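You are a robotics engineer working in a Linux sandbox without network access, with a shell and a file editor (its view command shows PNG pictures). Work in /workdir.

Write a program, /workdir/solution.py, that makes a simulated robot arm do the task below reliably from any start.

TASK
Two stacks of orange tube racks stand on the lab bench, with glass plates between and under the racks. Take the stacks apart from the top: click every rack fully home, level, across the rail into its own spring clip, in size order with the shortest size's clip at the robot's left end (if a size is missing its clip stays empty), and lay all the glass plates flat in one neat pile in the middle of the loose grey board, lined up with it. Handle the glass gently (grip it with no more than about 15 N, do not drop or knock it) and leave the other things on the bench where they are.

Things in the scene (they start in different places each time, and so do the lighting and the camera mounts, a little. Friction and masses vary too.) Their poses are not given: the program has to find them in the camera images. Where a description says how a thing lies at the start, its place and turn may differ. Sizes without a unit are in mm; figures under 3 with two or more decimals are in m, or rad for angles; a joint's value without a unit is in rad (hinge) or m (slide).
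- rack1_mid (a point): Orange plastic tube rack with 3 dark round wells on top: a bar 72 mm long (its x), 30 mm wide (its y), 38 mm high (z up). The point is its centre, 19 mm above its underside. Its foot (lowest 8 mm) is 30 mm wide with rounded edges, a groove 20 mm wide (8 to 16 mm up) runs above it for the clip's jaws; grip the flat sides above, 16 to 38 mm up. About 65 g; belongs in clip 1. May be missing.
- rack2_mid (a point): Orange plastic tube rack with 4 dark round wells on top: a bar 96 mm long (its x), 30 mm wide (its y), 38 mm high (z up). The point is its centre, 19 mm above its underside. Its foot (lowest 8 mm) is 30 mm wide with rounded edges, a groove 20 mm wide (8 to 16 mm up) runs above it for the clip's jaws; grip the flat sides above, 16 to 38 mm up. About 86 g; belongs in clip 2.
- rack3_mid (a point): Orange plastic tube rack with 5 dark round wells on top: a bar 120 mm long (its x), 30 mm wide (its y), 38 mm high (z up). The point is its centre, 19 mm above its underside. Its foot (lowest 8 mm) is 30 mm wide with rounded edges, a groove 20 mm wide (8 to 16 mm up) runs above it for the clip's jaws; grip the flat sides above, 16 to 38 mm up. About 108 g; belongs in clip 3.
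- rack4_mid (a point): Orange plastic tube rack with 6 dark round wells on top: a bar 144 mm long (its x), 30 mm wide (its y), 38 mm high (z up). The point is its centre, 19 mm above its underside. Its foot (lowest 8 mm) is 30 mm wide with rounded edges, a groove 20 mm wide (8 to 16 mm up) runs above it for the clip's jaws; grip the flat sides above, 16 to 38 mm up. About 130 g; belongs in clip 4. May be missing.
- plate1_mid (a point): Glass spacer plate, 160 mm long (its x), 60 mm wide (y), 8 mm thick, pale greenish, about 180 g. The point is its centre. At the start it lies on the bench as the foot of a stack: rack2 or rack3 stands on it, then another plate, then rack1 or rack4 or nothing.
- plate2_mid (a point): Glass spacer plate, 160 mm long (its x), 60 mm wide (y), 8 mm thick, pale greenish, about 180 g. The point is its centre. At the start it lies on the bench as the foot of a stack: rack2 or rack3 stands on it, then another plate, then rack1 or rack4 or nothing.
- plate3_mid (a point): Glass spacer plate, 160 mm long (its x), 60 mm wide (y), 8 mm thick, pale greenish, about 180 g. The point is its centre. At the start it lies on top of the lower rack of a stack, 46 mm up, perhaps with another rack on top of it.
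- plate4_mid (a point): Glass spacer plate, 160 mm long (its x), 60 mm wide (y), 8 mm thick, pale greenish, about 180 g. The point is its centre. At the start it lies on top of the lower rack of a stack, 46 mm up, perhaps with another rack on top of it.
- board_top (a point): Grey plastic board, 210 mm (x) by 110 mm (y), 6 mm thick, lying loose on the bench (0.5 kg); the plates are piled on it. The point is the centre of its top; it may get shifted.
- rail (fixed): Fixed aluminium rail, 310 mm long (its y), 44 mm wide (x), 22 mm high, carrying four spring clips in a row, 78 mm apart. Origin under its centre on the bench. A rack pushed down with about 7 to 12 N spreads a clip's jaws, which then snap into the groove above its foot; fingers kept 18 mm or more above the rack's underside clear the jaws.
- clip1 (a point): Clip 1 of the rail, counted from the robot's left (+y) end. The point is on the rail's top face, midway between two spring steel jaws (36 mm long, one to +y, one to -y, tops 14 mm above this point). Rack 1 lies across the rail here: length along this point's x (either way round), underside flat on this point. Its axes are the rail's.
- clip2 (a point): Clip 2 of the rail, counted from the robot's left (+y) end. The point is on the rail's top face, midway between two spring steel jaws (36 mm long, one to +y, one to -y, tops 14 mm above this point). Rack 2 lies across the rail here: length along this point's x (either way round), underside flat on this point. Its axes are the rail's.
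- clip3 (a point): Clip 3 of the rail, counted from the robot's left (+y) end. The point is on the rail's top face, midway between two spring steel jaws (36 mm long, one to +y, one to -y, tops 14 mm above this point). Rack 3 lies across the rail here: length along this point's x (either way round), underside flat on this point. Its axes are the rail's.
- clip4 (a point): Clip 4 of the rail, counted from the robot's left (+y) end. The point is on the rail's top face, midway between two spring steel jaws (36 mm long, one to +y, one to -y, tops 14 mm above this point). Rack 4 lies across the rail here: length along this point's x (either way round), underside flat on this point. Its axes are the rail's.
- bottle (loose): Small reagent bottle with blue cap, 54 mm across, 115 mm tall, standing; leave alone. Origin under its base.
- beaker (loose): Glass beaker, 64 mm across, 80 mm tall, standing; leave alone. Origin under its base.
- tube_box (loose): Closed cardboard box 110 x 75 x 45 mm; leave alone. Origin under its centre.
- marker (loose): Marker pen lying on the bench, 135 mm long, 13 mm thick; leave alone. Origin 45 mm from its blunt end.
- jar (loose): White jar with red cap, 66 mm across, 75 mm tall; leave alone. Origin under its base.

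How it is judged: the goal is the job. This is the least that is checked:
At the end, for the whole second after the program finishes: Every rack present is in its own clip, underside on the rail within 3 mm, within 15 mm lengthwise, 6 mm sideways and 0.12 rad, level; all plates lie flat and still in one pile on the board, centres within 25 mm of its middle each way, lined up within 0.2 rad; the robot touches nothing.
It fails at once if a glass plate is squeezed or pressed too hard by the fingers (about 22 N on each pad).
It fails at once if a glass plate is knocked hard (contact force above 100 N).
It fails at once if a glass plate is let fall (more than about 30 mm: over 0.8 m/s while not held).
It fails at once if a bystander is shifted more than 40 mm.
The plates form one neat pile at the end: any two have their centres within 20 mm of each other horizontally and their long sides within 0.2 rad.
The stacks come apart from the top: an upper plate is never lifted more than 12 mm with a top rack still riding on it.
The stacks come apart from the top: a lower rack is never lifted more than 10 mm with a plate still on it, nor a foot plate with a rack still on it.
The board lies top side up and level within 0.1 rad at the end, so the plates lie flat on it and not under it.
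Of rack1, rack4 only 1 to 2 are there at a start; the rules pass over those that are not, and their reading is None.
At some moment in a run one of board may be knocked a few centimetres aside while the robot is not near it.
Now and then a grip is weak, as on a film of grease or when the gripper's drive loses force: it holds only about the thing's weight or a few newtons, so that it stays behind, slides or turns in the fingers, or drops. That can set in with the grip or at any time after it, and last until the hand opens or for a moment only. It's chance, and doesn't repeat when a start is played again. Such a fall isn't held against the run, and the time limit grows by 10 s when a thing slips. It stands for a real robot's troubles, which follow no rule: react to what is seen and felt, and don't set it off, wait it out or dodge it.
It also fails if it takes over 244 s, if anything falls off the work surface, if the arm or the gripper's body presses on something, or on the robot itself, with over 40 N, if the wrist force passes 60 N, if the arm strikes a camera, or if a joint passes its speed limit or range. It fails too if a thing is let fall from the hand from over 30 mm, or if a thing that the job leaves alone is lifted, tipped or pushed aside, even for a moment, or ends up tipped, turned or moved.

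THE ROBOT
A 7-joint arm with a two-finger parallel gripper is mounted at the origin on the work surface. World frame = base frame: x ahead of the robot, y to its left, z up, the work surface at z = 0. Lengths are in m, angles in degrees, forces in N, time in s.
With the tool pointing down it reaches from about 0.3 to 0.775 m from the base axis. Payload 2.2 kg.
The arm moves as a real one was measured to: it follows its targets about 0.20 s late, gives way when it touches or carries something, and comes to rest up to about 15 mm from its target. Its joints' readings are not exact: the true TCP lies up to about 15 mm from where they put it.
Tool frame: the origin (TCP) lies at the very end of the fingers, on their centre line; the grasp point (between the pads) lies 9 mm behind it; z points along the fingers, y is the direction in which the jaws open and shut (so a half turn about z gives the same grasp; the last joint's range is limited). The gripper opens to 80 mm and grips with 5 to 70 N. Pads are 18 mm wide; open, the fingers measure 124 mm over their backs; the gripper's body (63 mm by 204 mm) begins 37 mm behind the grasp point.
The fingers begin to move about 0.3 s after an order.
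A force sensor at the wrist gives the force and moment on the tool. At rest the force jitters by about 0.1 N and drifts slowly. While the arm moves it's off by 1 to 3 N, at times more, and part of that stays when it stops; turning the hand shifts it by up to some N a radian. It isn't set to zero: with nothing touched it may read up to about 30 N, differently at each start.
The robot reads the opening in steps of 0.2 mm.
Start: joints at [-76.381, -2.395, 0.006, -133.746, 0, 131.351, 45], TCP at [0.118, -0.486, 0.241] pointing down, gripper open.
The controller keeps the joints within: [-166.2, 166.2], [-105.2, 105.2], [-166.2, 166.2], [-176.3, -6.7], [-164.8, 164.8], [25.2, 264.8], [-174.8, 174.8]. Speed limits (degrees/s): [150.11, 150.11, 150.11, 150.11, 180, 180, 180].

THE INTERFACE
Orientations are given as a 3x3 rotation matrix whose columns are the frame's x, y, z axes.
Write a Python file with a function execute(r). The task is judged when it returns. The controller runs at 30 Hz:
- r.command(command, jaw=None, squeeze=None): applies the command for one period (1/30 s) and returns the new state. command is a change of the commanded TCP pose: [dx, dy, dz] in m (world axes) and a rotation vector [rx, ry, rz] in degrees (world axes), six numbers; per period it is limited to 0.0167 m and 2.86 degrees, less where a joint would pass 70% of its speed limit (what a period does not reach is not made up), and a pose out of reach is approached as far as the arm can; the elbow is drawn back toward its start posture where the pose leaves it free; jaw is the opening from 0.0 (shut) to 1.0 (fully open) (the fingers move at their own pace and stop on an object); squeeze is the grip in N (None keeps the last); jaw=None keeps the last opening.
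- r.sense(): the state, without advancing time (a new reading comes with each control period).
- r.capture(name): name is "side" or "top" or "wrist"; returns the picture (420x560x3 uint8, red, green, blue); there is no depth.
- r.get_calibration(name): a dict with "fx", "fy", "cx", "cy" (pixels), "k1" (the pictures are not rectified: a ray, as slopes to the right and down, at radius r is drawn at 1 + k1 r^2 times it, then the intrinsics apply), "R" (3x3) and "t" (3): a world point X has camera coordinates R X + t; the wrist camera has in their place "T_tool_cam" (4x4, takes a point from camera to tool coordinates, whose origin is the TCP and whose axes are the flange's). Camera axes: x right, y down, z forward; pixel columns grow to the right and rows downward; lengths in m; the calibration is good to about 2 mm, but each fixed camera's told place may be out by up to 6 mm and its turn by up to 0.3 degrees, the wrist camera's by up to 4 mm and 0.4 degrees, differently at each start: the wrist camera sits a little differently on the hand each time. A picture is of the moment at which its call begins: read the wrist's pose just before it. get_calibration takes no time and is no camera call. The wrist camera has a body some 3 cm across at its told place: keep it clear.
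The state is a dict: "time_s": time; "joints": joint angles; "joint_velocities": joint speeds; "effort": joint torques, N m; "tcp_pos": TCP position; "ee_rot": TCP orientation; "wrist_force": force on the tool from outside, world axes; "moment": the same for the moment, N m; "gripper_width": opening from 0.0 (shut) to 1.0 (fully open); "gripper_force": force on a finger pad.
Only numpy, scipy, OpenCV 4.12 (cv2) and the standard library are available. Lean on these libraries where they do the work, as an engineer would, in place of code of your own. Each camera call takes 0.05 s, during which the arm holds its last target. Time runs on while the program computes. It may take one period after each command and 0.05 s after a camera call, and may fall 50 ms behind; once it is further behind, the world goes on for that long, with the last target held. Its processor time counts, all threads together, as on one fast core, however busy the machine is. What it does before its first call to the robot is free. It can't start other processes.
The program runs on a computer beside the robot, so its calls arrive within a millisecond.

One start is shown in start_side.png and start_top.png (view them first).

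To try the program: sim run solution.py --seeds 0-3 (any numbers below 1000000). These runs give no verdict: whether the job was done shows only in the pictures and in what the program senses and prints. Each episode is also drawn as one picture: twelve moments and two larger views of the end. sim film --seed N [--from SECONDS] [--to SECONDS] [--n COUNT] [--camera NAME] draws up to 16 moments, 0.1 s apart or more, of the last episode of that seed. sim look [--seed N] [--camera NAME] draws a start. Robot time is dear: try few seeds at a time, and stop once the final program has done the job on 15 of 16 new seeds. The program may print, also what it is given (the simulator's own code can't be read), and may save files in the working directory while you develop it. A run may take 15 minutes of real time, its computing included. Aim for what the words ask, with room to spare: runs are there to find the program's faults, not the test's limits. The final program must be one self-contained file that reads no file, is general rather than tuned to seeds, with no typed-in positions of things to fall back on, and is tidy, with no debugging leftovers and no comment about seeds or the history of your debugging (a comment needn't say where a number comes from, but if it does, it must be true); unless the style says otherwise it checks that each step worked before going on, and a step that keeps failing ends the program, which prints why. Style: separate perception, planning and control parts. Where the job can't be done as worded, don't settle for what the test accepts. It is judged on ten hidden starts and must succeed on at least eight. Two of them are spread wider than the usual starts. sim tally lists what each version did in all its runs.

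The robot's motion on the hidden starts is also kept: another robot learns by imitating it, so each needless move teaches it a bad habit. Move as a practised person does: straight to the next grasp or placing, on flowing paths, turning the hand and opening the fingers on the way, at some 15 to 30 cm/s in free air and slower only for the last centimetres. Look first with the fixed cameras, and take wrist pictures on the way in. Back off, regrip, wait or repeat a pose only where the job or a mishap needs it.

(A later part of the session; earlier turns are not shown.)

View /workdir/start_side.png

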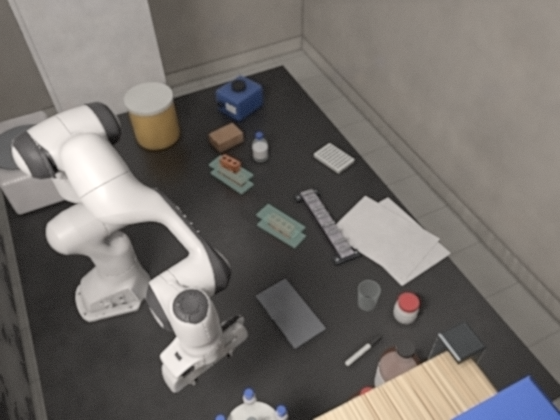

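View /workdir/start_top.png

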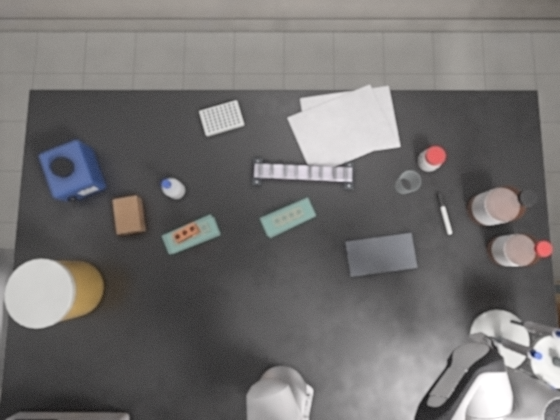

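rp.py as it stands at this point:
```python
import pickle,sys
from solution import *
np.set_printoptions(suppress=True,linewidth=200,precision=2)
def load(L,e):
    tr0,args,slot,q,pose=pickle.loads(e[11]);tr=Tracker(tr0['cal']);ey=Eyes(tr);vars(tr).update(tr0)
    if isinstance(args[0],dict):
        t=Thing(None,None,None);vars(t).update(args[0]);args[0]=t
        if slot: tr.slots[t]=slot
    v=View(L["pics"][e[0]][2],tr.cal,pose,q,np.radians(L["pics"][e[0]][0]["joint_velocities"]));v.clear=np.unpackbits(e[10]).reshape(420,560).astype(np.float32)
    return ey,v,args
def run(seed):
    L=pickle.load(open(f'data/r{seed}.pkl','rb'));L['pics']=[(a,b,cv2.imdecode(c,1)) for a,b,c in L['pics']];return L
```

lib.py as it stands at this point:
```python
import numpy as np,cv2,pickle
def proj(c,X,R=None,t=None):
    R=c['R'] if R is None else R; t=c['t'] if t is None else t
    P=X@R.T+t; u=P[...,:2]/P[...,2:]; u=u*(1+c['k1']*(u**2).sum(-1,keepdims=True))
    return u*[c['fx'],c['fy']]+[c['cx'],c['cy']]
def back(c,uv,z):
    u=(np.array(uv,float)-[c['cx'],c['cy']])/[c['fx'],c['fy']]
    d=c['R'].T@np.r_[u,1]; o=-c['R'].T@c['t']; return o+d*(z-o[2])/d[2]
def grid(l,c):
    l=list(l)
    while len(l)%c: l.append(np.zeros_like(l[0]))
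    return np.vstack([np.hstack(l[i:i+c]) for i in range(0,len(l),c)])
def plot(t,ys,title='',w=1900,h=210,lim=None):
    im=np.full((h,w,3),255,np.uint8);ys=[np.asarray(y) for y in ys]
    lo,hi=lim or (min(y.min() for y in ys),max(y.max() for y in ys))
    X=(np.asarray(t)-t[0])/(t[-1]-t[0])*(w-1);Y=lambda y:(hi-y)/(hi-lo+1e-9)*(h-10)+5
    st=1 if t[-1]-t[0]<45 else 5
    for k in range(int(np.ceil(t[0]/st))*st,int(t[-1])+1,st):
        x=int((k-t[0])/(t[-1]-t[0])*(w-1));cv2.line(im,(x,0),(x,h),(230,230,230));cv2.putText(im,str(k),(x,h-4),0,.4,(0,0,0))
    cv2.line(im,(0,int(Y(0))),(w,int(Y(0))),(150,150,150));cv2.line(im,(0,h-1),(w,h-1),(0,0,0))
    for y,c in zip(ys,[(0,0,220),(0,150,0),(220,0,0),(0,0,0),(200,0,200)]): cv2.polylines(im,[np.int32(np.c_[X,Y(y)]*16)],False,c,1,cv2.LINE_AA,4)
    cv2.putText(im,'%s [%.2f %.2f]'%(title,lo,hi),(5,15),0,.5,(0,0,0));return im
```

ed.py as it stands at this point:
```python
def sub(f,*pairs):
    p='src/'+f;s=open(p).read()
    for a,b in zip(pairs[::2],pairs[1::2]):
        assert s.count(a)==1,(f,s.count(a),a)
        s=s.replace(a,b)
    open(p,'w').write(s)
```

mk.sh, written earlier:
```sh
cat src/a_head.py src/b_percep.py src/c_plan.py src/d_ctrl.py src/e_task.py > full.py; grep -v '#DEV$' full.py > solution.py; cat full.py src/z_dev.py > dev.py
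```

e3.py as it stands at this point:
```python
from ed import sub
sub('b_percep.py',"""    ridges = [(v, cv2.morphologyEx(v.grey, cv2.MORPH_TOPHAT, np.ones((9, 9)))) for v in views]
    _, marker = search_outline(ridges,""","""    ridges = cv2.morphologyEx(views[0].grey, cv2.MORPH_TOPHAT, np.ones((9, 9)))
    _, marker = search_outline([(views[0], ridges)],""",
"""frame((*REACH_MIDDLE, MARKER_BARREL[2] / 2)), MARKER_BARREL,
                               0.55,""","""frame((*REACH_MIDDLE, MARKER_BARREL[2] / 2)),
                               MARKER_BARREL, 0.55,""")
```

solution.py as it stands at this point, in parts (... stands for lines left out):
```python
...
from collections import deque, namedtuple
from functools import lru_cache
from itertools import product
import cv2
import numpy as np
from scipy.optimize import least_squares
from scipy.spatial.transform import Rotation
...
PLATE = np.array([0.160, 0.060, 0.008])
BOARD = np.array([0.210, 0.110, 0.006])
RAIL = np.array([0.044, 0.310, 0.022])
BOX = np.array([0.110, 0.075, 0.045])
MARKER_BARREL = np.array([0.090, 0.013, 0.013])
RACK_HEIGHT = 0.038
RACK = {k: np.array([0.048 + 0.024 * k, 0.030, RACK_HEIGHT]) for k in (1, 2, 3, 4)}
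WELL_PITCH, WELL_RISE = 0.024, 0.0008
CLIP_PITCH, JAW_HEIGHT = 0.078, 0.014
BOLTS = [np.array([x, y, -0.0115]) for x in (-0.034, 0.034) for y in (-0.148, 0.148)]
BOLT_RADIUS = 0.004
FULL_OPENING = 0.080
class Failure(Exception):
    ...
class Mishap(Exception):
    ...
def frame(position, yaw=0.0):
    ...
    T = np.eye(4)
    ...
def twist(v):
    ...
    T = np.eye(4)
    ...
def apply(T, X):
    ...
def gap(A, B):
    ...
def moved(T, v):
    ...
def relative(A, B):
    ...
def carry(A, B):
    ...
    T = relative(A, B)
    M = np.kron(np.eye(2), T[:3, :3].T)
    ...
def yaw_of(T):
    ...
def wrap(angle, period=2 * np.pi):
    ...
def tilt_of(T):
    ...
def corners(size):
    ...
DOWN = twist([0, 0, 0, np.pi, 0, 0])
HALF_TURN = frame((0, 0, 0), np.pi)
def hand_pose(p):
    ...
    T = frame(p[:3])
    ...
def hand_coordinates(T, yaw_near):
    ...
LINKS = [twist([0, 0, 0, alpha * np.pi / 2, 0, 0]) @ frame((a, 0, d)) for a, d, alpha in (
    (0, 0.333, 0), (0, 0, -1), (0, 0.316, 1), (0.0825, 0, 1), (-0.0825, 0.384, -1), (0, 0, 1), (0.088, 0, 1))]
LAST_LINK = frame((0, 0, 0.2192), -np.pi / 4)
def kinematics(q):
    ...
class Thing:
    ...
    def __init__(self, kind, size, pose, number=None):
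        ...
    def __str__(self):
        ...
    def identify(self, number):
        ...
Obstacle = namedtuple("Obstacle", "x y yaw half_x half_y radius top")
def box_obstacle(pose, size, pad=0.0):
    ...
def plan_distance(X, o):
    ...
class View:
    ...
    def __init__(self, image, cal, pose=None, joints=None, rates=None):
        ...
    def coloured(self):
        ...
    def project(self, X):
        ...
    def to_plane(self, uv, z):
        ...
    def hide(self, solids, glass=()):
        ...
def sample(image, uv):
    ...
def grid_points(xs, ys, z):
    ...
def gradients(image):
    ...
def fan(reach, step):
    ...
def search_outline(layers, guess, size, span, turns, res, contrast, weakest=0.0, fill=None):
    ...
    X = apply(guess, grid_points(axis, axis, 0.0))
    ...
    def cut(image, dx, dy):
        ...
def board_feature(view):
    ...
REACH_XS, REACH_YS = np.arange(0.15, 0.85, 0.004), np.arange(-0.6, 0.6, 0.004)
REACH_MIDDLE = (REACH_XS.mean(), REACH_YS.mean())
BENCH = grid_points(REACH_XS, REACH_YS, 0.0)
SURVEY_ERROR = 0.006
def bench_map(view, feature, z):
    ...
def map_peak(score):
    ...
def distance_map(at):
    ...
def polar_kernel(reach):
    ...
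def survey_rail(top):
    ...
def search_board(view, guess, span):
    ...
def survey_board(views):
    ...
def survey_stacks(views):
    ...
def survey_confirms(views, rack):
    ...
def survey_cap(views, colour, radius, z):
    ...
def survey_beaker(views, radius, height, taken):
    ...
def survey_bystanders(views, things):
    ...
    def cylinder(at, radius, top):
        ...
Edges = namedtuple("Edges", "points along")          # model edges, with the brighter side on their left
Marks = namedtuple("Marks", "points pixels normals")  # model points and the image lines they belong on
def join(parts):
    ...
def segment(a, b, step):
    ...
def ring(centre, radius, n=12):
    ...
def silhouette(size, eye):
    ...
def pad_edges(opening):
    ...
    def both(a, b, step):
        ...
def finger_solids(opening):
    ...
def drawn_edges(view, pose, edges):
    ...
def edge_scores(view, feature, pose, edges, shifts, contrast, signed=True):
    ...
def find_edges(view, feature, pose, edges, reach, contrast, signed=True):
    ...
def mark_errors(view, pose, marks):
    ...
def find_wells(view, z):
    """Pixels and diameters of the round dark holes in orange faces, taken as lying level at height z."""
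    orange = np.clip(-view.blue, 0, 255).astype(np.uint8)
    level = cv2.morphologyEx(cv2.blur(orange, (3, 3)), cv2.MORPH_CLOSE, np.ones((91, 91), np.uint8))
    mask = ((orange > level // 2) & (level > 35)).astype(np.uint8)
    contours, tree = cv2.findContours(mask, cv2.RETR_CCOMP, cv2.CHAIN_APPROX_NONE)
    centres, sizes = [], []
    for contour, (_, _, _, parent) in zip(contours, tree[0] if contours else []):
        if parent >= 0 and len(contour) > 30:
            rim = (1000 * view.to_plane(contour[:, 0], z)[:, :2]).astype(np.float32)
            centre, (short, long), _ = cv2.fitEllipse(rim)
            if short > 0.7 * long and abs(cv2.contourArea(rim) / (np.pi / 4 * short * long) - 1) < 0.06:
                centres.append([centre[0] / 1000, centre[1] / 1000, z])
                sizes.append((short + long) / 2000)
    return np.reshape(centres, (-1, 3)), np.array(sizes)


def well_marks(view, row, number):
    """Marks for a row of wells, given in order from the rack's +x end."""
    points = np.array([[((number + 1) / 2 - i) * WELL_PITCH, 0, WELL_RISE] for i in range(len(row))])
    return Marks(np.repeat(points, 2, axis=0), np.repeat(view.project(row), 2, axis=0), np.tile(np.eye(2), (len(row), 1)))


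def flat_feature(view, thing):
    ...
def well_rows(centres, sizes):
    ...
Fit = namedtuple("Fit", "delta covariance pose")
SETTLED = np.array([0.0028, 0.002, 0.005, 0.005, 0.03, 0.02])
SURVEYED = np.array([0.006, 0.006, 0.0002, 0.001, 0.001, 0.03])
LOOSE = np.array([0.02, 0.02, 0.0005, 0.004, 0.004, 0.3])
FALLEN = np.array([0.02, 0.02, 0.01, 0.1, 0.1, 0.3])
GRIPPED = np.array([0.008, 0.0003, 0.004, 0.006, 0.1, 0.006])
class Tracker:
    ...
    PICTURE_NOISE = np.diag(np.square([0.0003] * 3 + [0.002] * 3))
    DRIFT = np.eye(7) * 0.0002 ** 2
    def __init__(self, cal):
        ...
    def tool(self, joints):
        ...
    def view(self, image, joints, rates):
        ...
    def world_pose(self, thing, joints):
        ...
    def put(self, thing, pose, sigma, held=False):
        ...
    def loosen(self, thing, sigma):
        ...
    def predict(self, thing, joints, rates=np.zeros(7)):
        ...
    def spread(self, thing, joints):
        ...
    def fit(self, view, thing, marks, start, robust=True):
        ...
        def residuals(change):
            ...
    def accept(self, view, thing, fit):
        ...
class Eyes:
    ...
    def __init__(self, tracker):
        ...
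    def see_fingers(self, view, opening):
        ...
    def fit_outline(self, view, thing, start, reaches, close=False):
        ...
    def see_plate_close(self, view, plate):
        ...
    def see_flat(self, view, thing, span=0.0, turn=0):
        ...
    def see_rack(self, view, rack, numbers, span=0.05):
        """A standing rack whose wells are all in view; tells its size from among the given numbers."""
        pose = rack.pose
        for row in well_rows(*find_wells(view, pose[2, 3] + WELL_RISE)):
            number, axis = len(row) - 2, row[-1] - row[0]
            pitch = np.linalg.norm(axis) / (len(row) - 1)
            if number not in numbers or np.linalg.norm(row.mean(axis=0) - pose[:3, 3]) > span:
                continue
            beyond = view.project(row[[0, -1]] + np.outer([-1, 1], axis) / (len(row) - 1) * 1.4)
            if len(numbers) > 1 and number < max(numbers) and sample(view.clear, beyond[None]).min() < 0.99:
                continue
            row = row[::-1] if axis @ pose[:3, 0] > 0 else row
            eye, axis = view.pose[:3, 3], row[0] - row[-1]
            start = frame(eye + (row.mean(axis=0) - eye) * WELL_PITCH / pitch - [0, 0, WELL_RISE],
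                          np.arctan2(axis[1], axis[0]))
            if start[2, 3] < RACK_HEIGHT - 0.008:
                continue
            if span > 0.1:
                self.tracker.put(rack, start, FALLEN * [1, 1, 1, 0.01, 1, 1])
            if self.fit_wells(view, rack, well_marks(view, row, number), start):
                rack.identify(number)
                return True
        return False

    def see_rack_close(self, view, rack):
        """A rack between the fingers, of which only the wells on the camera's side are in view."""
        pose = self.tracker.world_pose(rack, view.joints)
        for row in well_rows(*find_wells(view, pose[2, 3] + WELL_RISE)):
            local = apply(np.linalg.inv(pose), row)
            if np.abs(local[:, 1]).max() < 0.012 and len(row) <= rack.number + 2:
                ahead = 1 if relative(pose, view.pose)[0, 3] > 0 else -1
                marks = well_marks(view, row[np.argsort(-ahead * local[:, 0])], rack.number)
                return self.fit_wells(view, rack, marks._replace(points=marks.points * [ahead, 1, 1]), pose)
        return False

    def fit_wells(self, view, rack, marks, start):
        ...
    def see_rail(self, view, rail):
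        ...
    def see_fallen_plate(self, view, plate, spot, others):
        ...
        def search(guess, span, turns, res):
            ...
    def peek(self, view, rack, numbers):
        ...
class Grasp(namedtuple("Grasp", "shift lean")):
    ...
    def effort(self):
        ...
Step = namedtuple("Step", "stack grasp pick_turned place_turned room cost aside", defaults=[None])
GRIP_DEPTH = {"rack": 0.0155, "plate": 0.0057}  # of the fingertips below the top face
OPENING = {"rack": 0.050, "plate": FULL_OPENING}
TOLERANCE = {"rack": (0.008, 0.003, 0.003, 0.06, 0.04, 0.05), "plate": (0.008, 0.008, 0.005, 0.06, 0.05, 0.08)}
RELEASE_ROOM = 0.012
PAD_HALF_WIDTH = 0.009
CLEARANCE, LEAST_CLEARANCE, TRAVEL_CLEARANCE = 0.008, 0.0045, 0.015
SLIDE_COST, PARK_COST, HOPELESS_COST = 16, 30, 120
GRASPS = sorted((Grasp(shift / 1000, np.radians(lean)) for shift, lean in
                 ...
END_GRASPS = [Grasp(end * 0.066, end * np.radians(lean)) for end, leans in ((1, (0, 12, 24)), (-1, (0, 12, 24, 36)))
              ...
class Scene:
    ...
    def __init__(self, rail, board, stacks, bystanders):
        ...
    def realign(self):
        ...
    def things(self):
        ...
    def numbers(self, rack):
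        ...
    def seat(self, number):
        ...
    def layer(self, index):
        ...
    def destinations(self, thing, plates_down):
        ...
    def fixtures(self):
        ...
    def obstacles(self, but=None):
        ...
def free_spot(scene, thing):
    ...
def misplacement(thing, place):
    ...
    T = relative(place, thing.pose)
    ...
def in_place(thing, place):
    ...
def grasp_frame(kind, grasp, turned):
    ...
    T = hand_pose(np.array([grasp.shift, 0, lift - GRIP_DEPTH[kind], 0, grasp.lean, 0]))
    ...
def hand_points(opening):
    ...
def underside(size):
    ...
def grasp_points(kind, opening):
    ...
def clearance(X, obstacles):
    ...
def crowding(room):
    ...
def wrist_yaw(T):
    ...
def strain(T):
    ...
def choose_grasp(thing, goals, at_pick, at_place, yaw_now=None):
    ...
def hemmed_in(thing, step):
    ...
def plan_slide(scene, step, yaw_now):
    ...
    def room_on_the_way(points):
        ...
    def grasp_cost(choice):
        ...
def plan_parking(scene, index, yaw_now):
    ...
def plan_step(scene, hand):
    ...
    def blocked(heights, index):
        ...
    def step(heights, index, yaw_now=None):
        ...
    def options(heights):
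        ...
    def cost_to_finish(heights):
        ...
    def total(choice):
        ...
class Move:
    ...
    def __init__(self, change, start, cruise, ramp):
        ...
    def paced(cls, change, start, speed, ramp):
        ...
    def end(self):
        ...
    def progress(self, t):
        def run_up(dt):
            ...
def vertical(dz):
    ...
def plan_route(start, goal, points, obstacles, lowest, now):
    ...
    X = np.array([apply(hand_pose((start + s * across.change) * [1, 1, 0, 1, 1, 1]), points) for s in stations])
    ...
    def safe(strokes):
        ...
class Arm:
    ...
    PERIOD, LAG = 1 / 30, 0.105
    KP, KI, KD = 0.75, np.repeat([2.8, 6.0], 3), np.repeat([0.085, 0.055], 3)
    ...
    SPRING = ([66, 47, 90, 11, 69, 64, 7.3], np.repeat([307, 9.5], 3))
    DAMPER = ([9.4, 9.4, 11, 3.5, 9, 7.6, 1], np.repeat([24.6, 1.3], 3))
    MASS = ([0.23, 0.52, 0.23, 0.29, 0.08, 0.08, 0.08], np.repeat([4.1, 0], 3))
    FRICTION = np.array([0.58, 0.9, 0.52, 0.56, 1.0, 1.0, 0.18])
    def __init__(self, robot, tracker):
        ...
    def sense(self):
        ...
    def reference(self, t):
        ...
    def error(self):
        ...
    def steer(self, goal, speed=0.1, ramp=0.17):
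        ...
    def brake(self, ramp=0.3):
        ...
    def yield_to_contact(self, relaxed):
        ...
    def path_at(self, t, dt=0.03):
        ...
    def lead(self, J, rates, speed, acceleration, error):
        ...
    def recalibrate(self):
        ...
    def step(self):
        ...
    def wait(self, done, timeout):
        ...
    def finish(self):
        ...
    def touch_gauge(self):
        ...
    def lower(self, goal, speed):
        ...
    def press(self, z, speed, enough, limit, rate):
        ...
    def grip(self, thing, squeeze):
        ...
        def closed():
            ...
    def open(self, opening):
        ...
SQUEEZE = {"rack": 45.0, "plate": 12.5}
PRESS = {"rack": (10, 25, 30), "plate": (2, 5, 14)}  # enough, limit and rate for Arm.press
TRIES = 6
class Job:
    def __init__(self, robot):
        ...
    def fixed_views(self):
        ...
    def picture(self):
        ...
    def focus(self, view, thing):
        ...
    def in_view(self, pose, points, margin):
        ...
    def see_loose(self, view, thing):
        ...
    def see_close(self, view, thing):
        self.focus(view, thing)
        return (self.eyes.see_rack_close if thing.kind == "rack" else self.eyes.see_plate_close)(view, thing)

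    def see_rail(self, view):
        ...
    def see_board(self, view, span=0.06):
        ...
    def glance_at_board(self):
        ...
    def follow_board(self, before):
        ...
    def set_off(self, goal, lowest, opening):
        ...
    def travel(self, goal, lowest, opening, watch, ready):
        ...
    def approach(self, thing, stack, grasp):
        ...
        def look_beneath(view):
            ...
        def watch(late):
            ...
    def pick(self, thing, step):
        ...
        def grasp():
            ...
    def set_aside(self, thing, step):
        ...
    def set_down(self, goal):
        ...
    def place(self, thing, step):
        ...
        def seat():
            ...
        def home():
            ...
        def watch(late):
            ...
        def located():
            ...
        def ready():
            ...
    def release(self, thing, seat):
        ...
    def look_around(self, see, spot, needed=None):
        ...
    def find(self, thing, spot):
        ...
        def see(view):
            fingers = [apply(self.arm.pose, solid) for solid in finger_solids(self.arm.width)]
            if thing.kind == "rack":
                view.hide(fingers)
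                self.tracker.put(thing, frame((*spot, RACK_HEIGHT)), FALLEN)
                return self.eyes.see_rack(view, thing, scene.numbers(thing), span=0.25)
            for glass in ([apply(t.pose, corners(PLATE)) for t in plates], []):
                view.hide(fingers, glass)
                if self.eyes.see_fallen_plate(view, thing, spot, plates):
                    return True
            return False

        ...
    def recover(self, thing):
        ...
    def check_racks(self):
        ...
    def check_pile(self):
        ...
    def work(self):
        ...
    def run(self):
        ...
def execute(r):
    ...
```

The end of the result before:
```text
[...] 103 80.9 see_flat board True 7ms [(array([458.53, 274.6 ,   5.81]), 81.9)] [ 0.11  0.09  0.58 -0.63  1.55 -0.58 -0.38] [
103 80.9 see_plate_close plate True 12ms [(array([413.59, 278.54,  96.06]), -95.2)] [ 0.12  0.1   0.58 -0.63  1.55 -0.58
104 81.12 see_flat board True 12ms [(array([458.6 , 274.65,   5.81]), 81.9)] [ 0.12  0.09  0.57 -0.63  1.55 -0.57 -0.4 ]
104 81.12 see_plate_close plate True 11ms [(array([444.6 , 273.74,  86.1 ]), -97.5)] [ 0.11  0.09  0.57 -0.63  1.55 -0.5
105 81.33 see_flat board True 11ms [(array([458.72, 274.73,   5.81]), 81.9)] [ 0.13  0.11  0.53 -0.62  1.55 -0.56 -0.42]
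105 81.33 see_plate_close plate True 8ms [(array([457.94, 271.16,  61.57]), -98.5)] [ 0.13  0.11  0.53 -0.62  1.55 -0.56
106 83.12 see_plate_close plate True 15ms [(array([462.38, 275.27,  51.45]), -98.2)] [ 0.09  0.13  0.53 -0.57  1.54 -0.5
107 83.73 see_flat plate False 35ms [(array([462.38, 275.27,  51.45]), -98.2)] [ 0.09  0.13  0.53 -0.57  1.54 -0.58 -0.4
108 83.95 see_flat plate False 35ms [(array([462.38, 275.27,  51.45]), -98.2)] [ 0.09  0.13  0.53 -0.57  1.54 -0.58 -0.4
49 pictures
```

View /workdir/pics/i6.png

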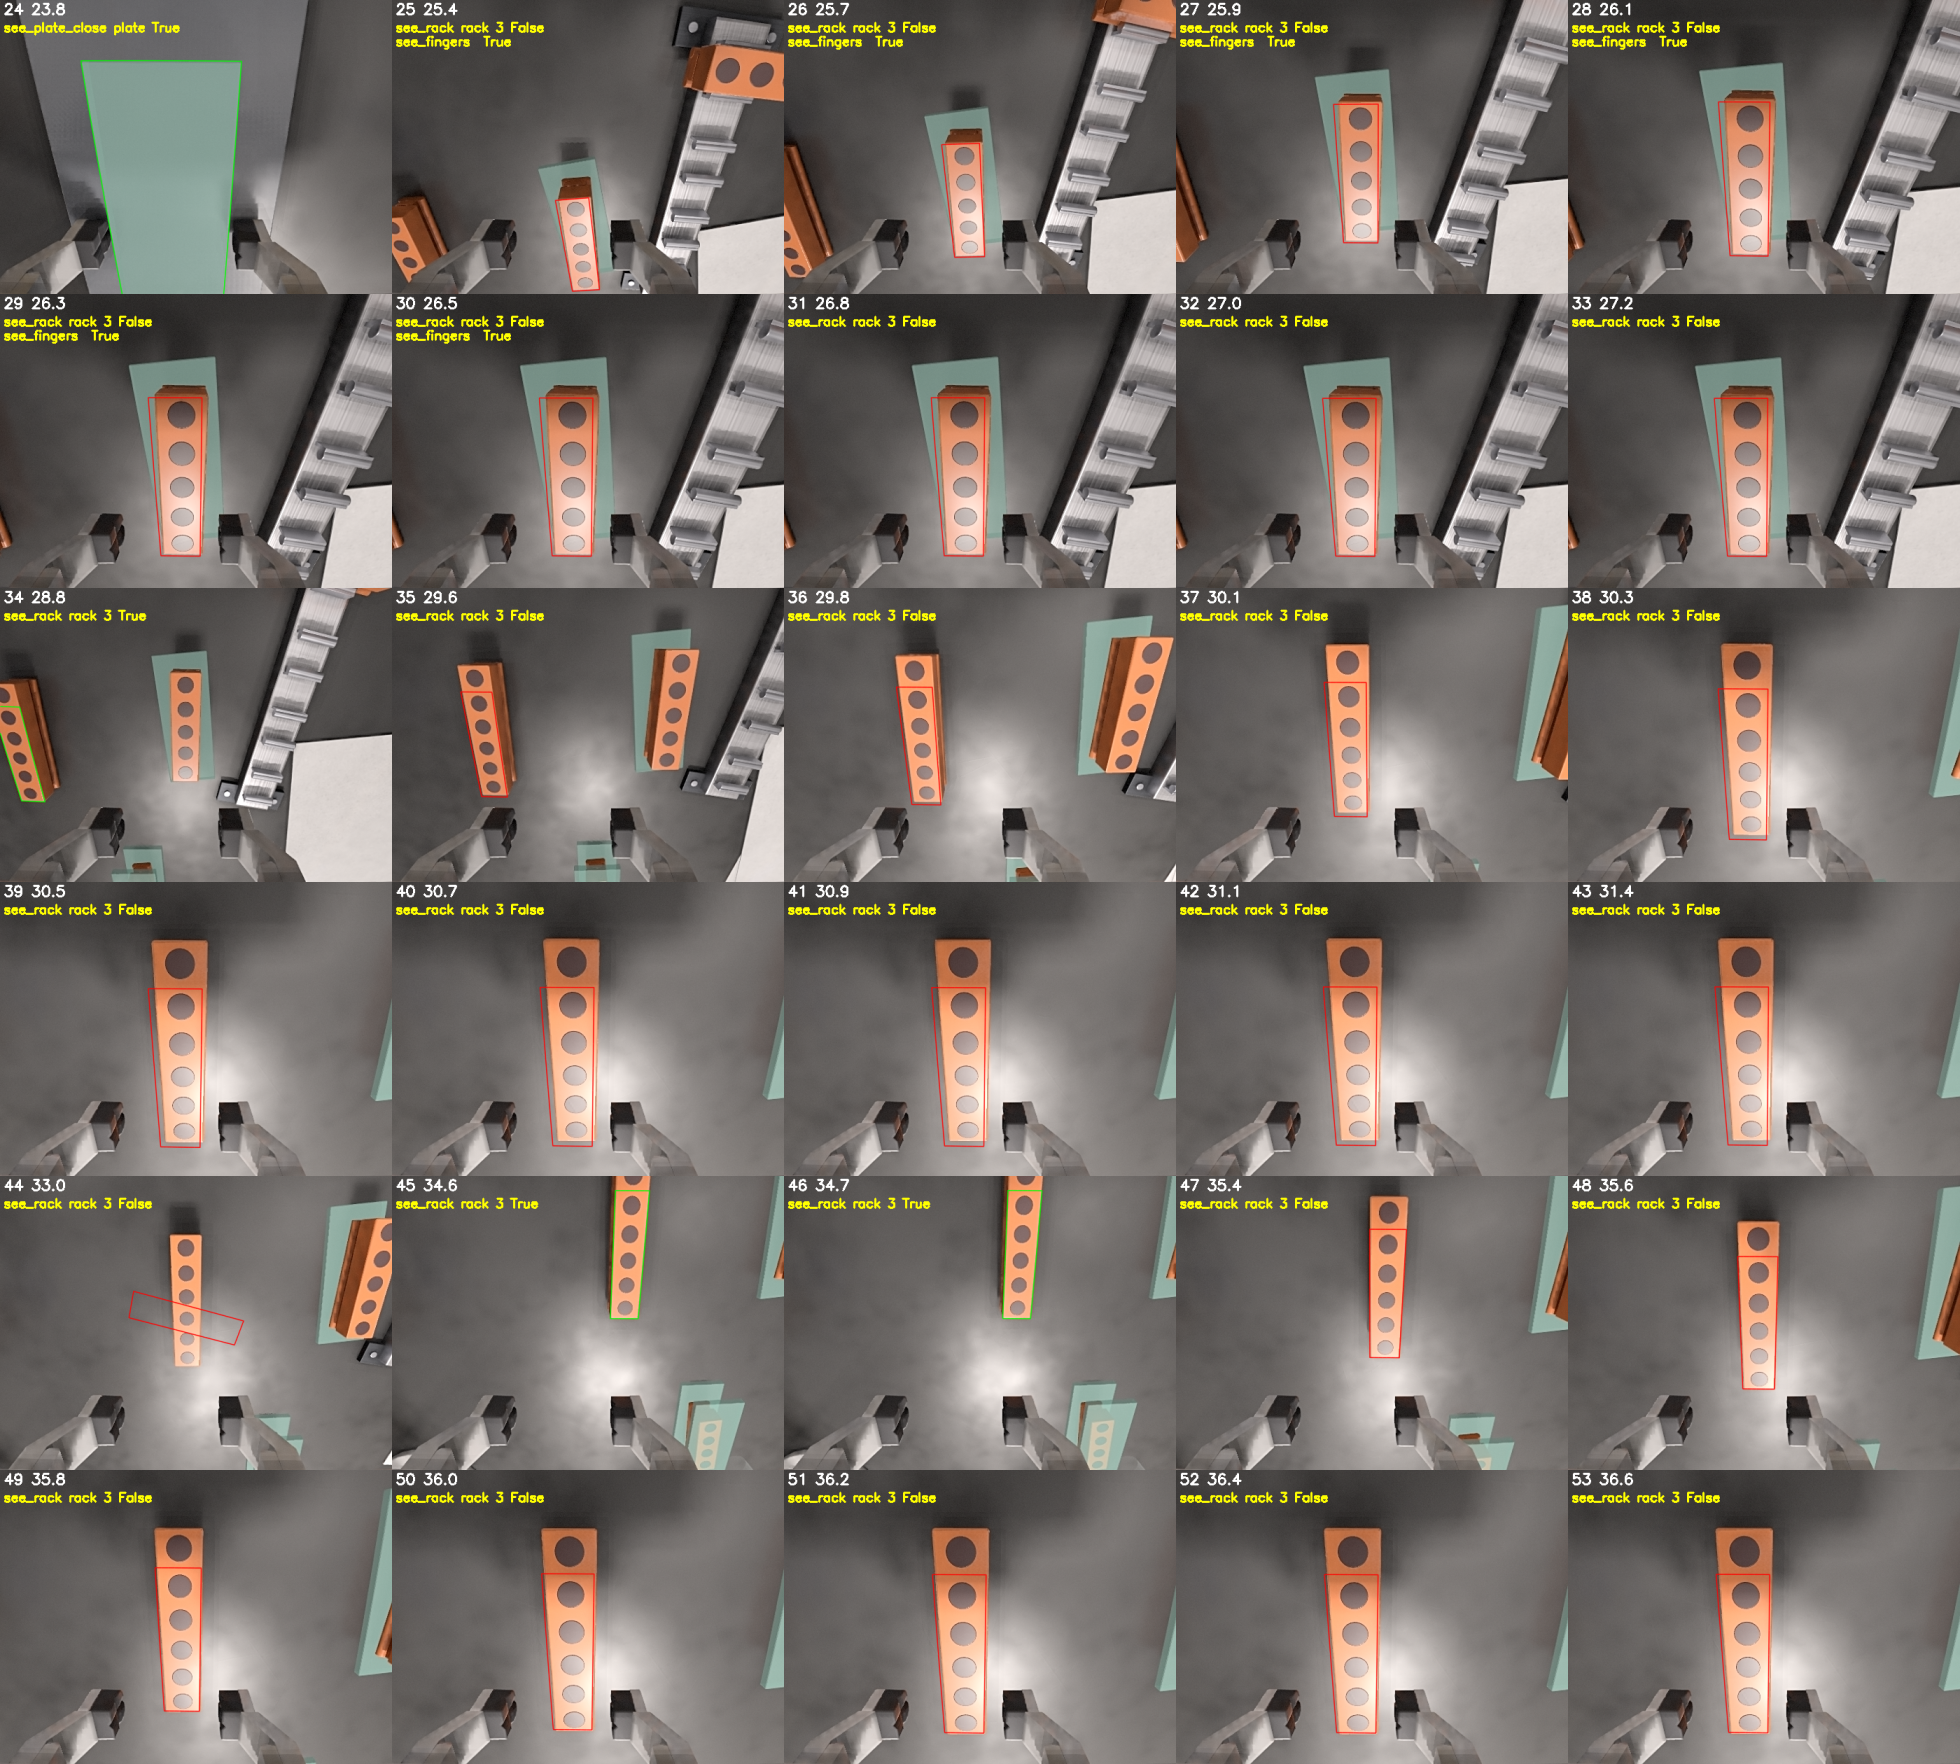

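```bash
cd /workdir && cat > t22.py <<'E'
from rp import *
from lib import grid
L=run(220);o=[]
for i in (25,27,31,34):
    e=[e for e in L['ev'] if e[0]==i][0];ey,v,a=load(L,e)
    orange=np.clip(-v.blue,0,255).astype(np.uint8);level=cv2.morphologyEx(cv2.blur(orange,(3,3)),cv2.MORPH_CLOSE,np.ones((91,91),np.uint8))
    m=((orange>level//2)&(level>35))*255
    o.append(cv2.resize(np.hstack([L['pics'][i][2][200:400,200:320,::-1]]+[cv2.cvtColor(np.uint8(x[200:400,200:320]),8) for x in (np.clip(orange*2.,0,255),np.clip(level*2.,0,255),m)]),None,fx=2,fy=2,interpolation=0))
    print(find_wells(v,.046)[1]*1e3)
cv2.imwrite('pics/d.png',grid(o,2))
E
python3 t22.py
```

View /workdir/pics/d.png

```text
[15.58 15.46 15.77 16.98 18.51 16.26 17.12 16.91]
[15.94 16.07 15.83]
[17.47 16.25 15.97]
[15.13 15.33 15.26 15.53 15.48 16.26 15.81 15.49 15.8  15.51]
```

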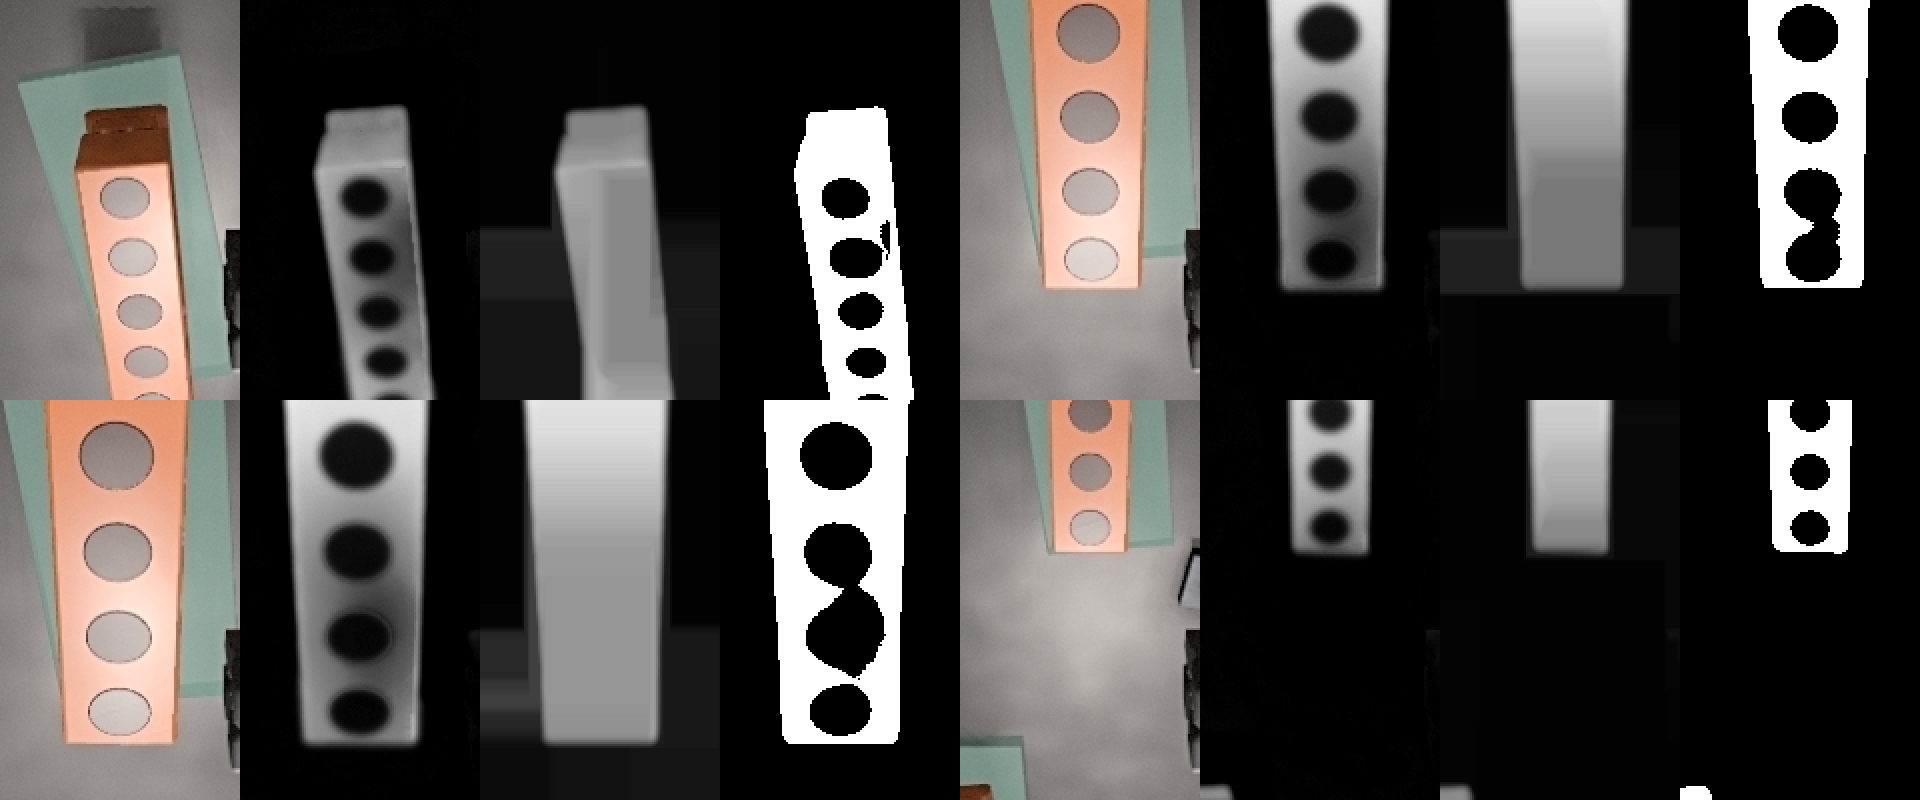

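```bash
cd /workdir && cp solution.py sol_old.py && cat > e12.py <<'E'
from ed import sub
sub('b_percep.py',"""    level = cv2.morphologyEx(cv2.blur(orange, (3, 3)), cv2.MORPH_CLOSE, np.ones((91, 91), np.uint8))
    mask = ((orange > level // 2) & (level > 35)).astype(np.uint8)
""","""    smooth = cv2.blur(orange, (3, 3))
    level = cv2.morphologyEx(smooth, cv2.MORPH_CLOSE, np.ones((91, 91), np.uint8))
    nearby = cv2.dilate(smooth, cv2.getStructuringElement(cv2.MORPH_ELLIPSE, (11, 11)))
    mask = ((orange > np.maximum(nearby // 2, level // 4)) & (level > 35)).astype(np.uint8)
""",
'"""Pixels and diameters of the round','"""Centres and diameters of the round',
"if parent >= 0 and len(contour) > 30:","if parent >= 0 and len(contour) > 30 and view.clear[tuple(contour[:, 0].mean(axis=0).astype(int)[::-1])]:",
"def well_marks(",'''def row_goes_on(view, row):
    """For both ends of a row of wells, whether one more follows that was not made out."""
    step = (row[-1] - row[0]) / (len(row) - 1)
    across = np.outer([0, 0.48, -0.48], np.cross(step, [0, 0, 1]))
    middle, left, right = sample(-view.blue, view.project(across[:, None] + [row[0] - step, row[-1] + step]))
    return np.minimum(left, right) > np.maximum(1.6 * middle, 18)


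def well_marks(''',
"""            if len(numbers) > 1 and number < max(numbers) and sample(view.clear, beyond[None]).min() < 0.99:
                continue
""","""            could_be_longer = number < (max(RACK) if span > 0.1 else max(numbers))
            if could_be_longer and (sample(view.clear, beyond[None]).min() < 0.99 or row_goes_on(view, row).any()):
                continue
""",
"""                marks = well_marks(view, row[np.argsort(-ahead * local[:, 0])], rack.number)
                return self.fit_wells(view, rack, marks._replace(points=marks.points * [ahead, 1, 1]), pose)
""","""                row = row[np.argsort(-ahead * local[:, 0])]
                if not row_goes_on(view, row)[0]:
                    marks = well_marks(view, row, rack.number)
                    return self.fit_wells(view, rack, marks._replace(points=marks.points * [ahead, 1, 1]), pose)
""")
sub('e_task.py',"""                view.hide(fingers)
""","""                view.hide(fingers + [apply(t.pose, corners(t.size)) for t in scene.things() if t.kind == "rack"])
""")
E
python3 e12.py; sh mk.sh; cat > t23.py <<'E'
from rp import *
for s in sys.argv[1:]:
    L=run(s);n=0;ch=[];P=[]
    for e in L['ev']:
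        if 'rack' in e[2]:
            ey,v,a=load(L,e);ok=bool(getattr(ey,e[2])(v,*a));n+=1
            if ok!=e[4]: ch.append((e[0],e[2][4:],ok))
            if ok and e[2]=='see_rack_close' and not a[0].held: P.append((round(e[6][0][1][2,0]*1e3),round(a[0].pose[2,0]*1e3),round(e[6][0][1][2,3]*1e3,1),round(a[0].pose[2,3]*1e3,1)))
    print(s,n,ch,np.array(P).tolist())
E
python3 t23.py 220 102 100 101 103 6 33
```

```text
220 47 [(25, 'rack', True), (26, 'rack', True), (27, 'rack', True), (28, 'rack', True), (29, 'rack', True), (30, 'rack', True), (31, 'rack', True), (32, 'rack', True), (33, 'rack', True)] [[-2.0, 7.0, 40.1, 40.2], [-6.0, -6.0, 60.3, 60.0], [5.0, 4.0, 60.8, 60.7]]
102 31 [(11, 'rack', False), (14, 'rack_close', True), (16, 'rack_close', True), (18, 'rack_close', True), (54, 'rack', True)] [[3.0, 3.0, 60.1, 60.0], [0.0, 12.0, 59.0, 58.8], [-30.0, -1.0, 61.0, 60.2], [-23.0, -14.0, 61.3, 60.7]]
100 30 [(56, 'rack', True)] [[1.0, -3.0, 61.0, 61.1], [8.0, 5.0, 92.8, 93.1], [8.0, 6.0, 92.7, 92.9], [-1.0, -2.0, 61.4, 61.4], [-1.0, -5.0, 60.6, 60.5], [-12.0, -6.0, 60.9, 60.6]]
101 24 [] [[-7.0, -3.0, 59.8, 59.8], [-7.0, -2.0, 61.4, 61.2], [8.0, 1.0, 59.8, 59.6]]
103 31 [] [[-6.0, -4.0, 60.9, 60.9], [6.0, 3.0, 60.3, 60.3], [-1.0, 0.0, 92.3, 92.4], [-3.0, -2.0, 59.8, 59.9], [4.0, -1.0, 60.1, 60.1]]
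6 21 [(36, 'rack_close', True), (37, 'rack_close', True)] [[0.0, -4.0, 59.5, 59.4], [8.0, -6.0, 59.9, 59.6], [-1.0, -1.0, 59.3, 59.3]]
33 24 [(50, 'rack_close', True), (51, 'rack_close', True)] [[-3.0, -1.0, 91.9, 92.7], [3.0, -11.0, 92.0, 92.9], [-5.0, -14.0, 59.7, 59.9], [6.0, 1.0, 60.6, 60.6], [14.0, 6.0, 60.9, 60.7]]
```

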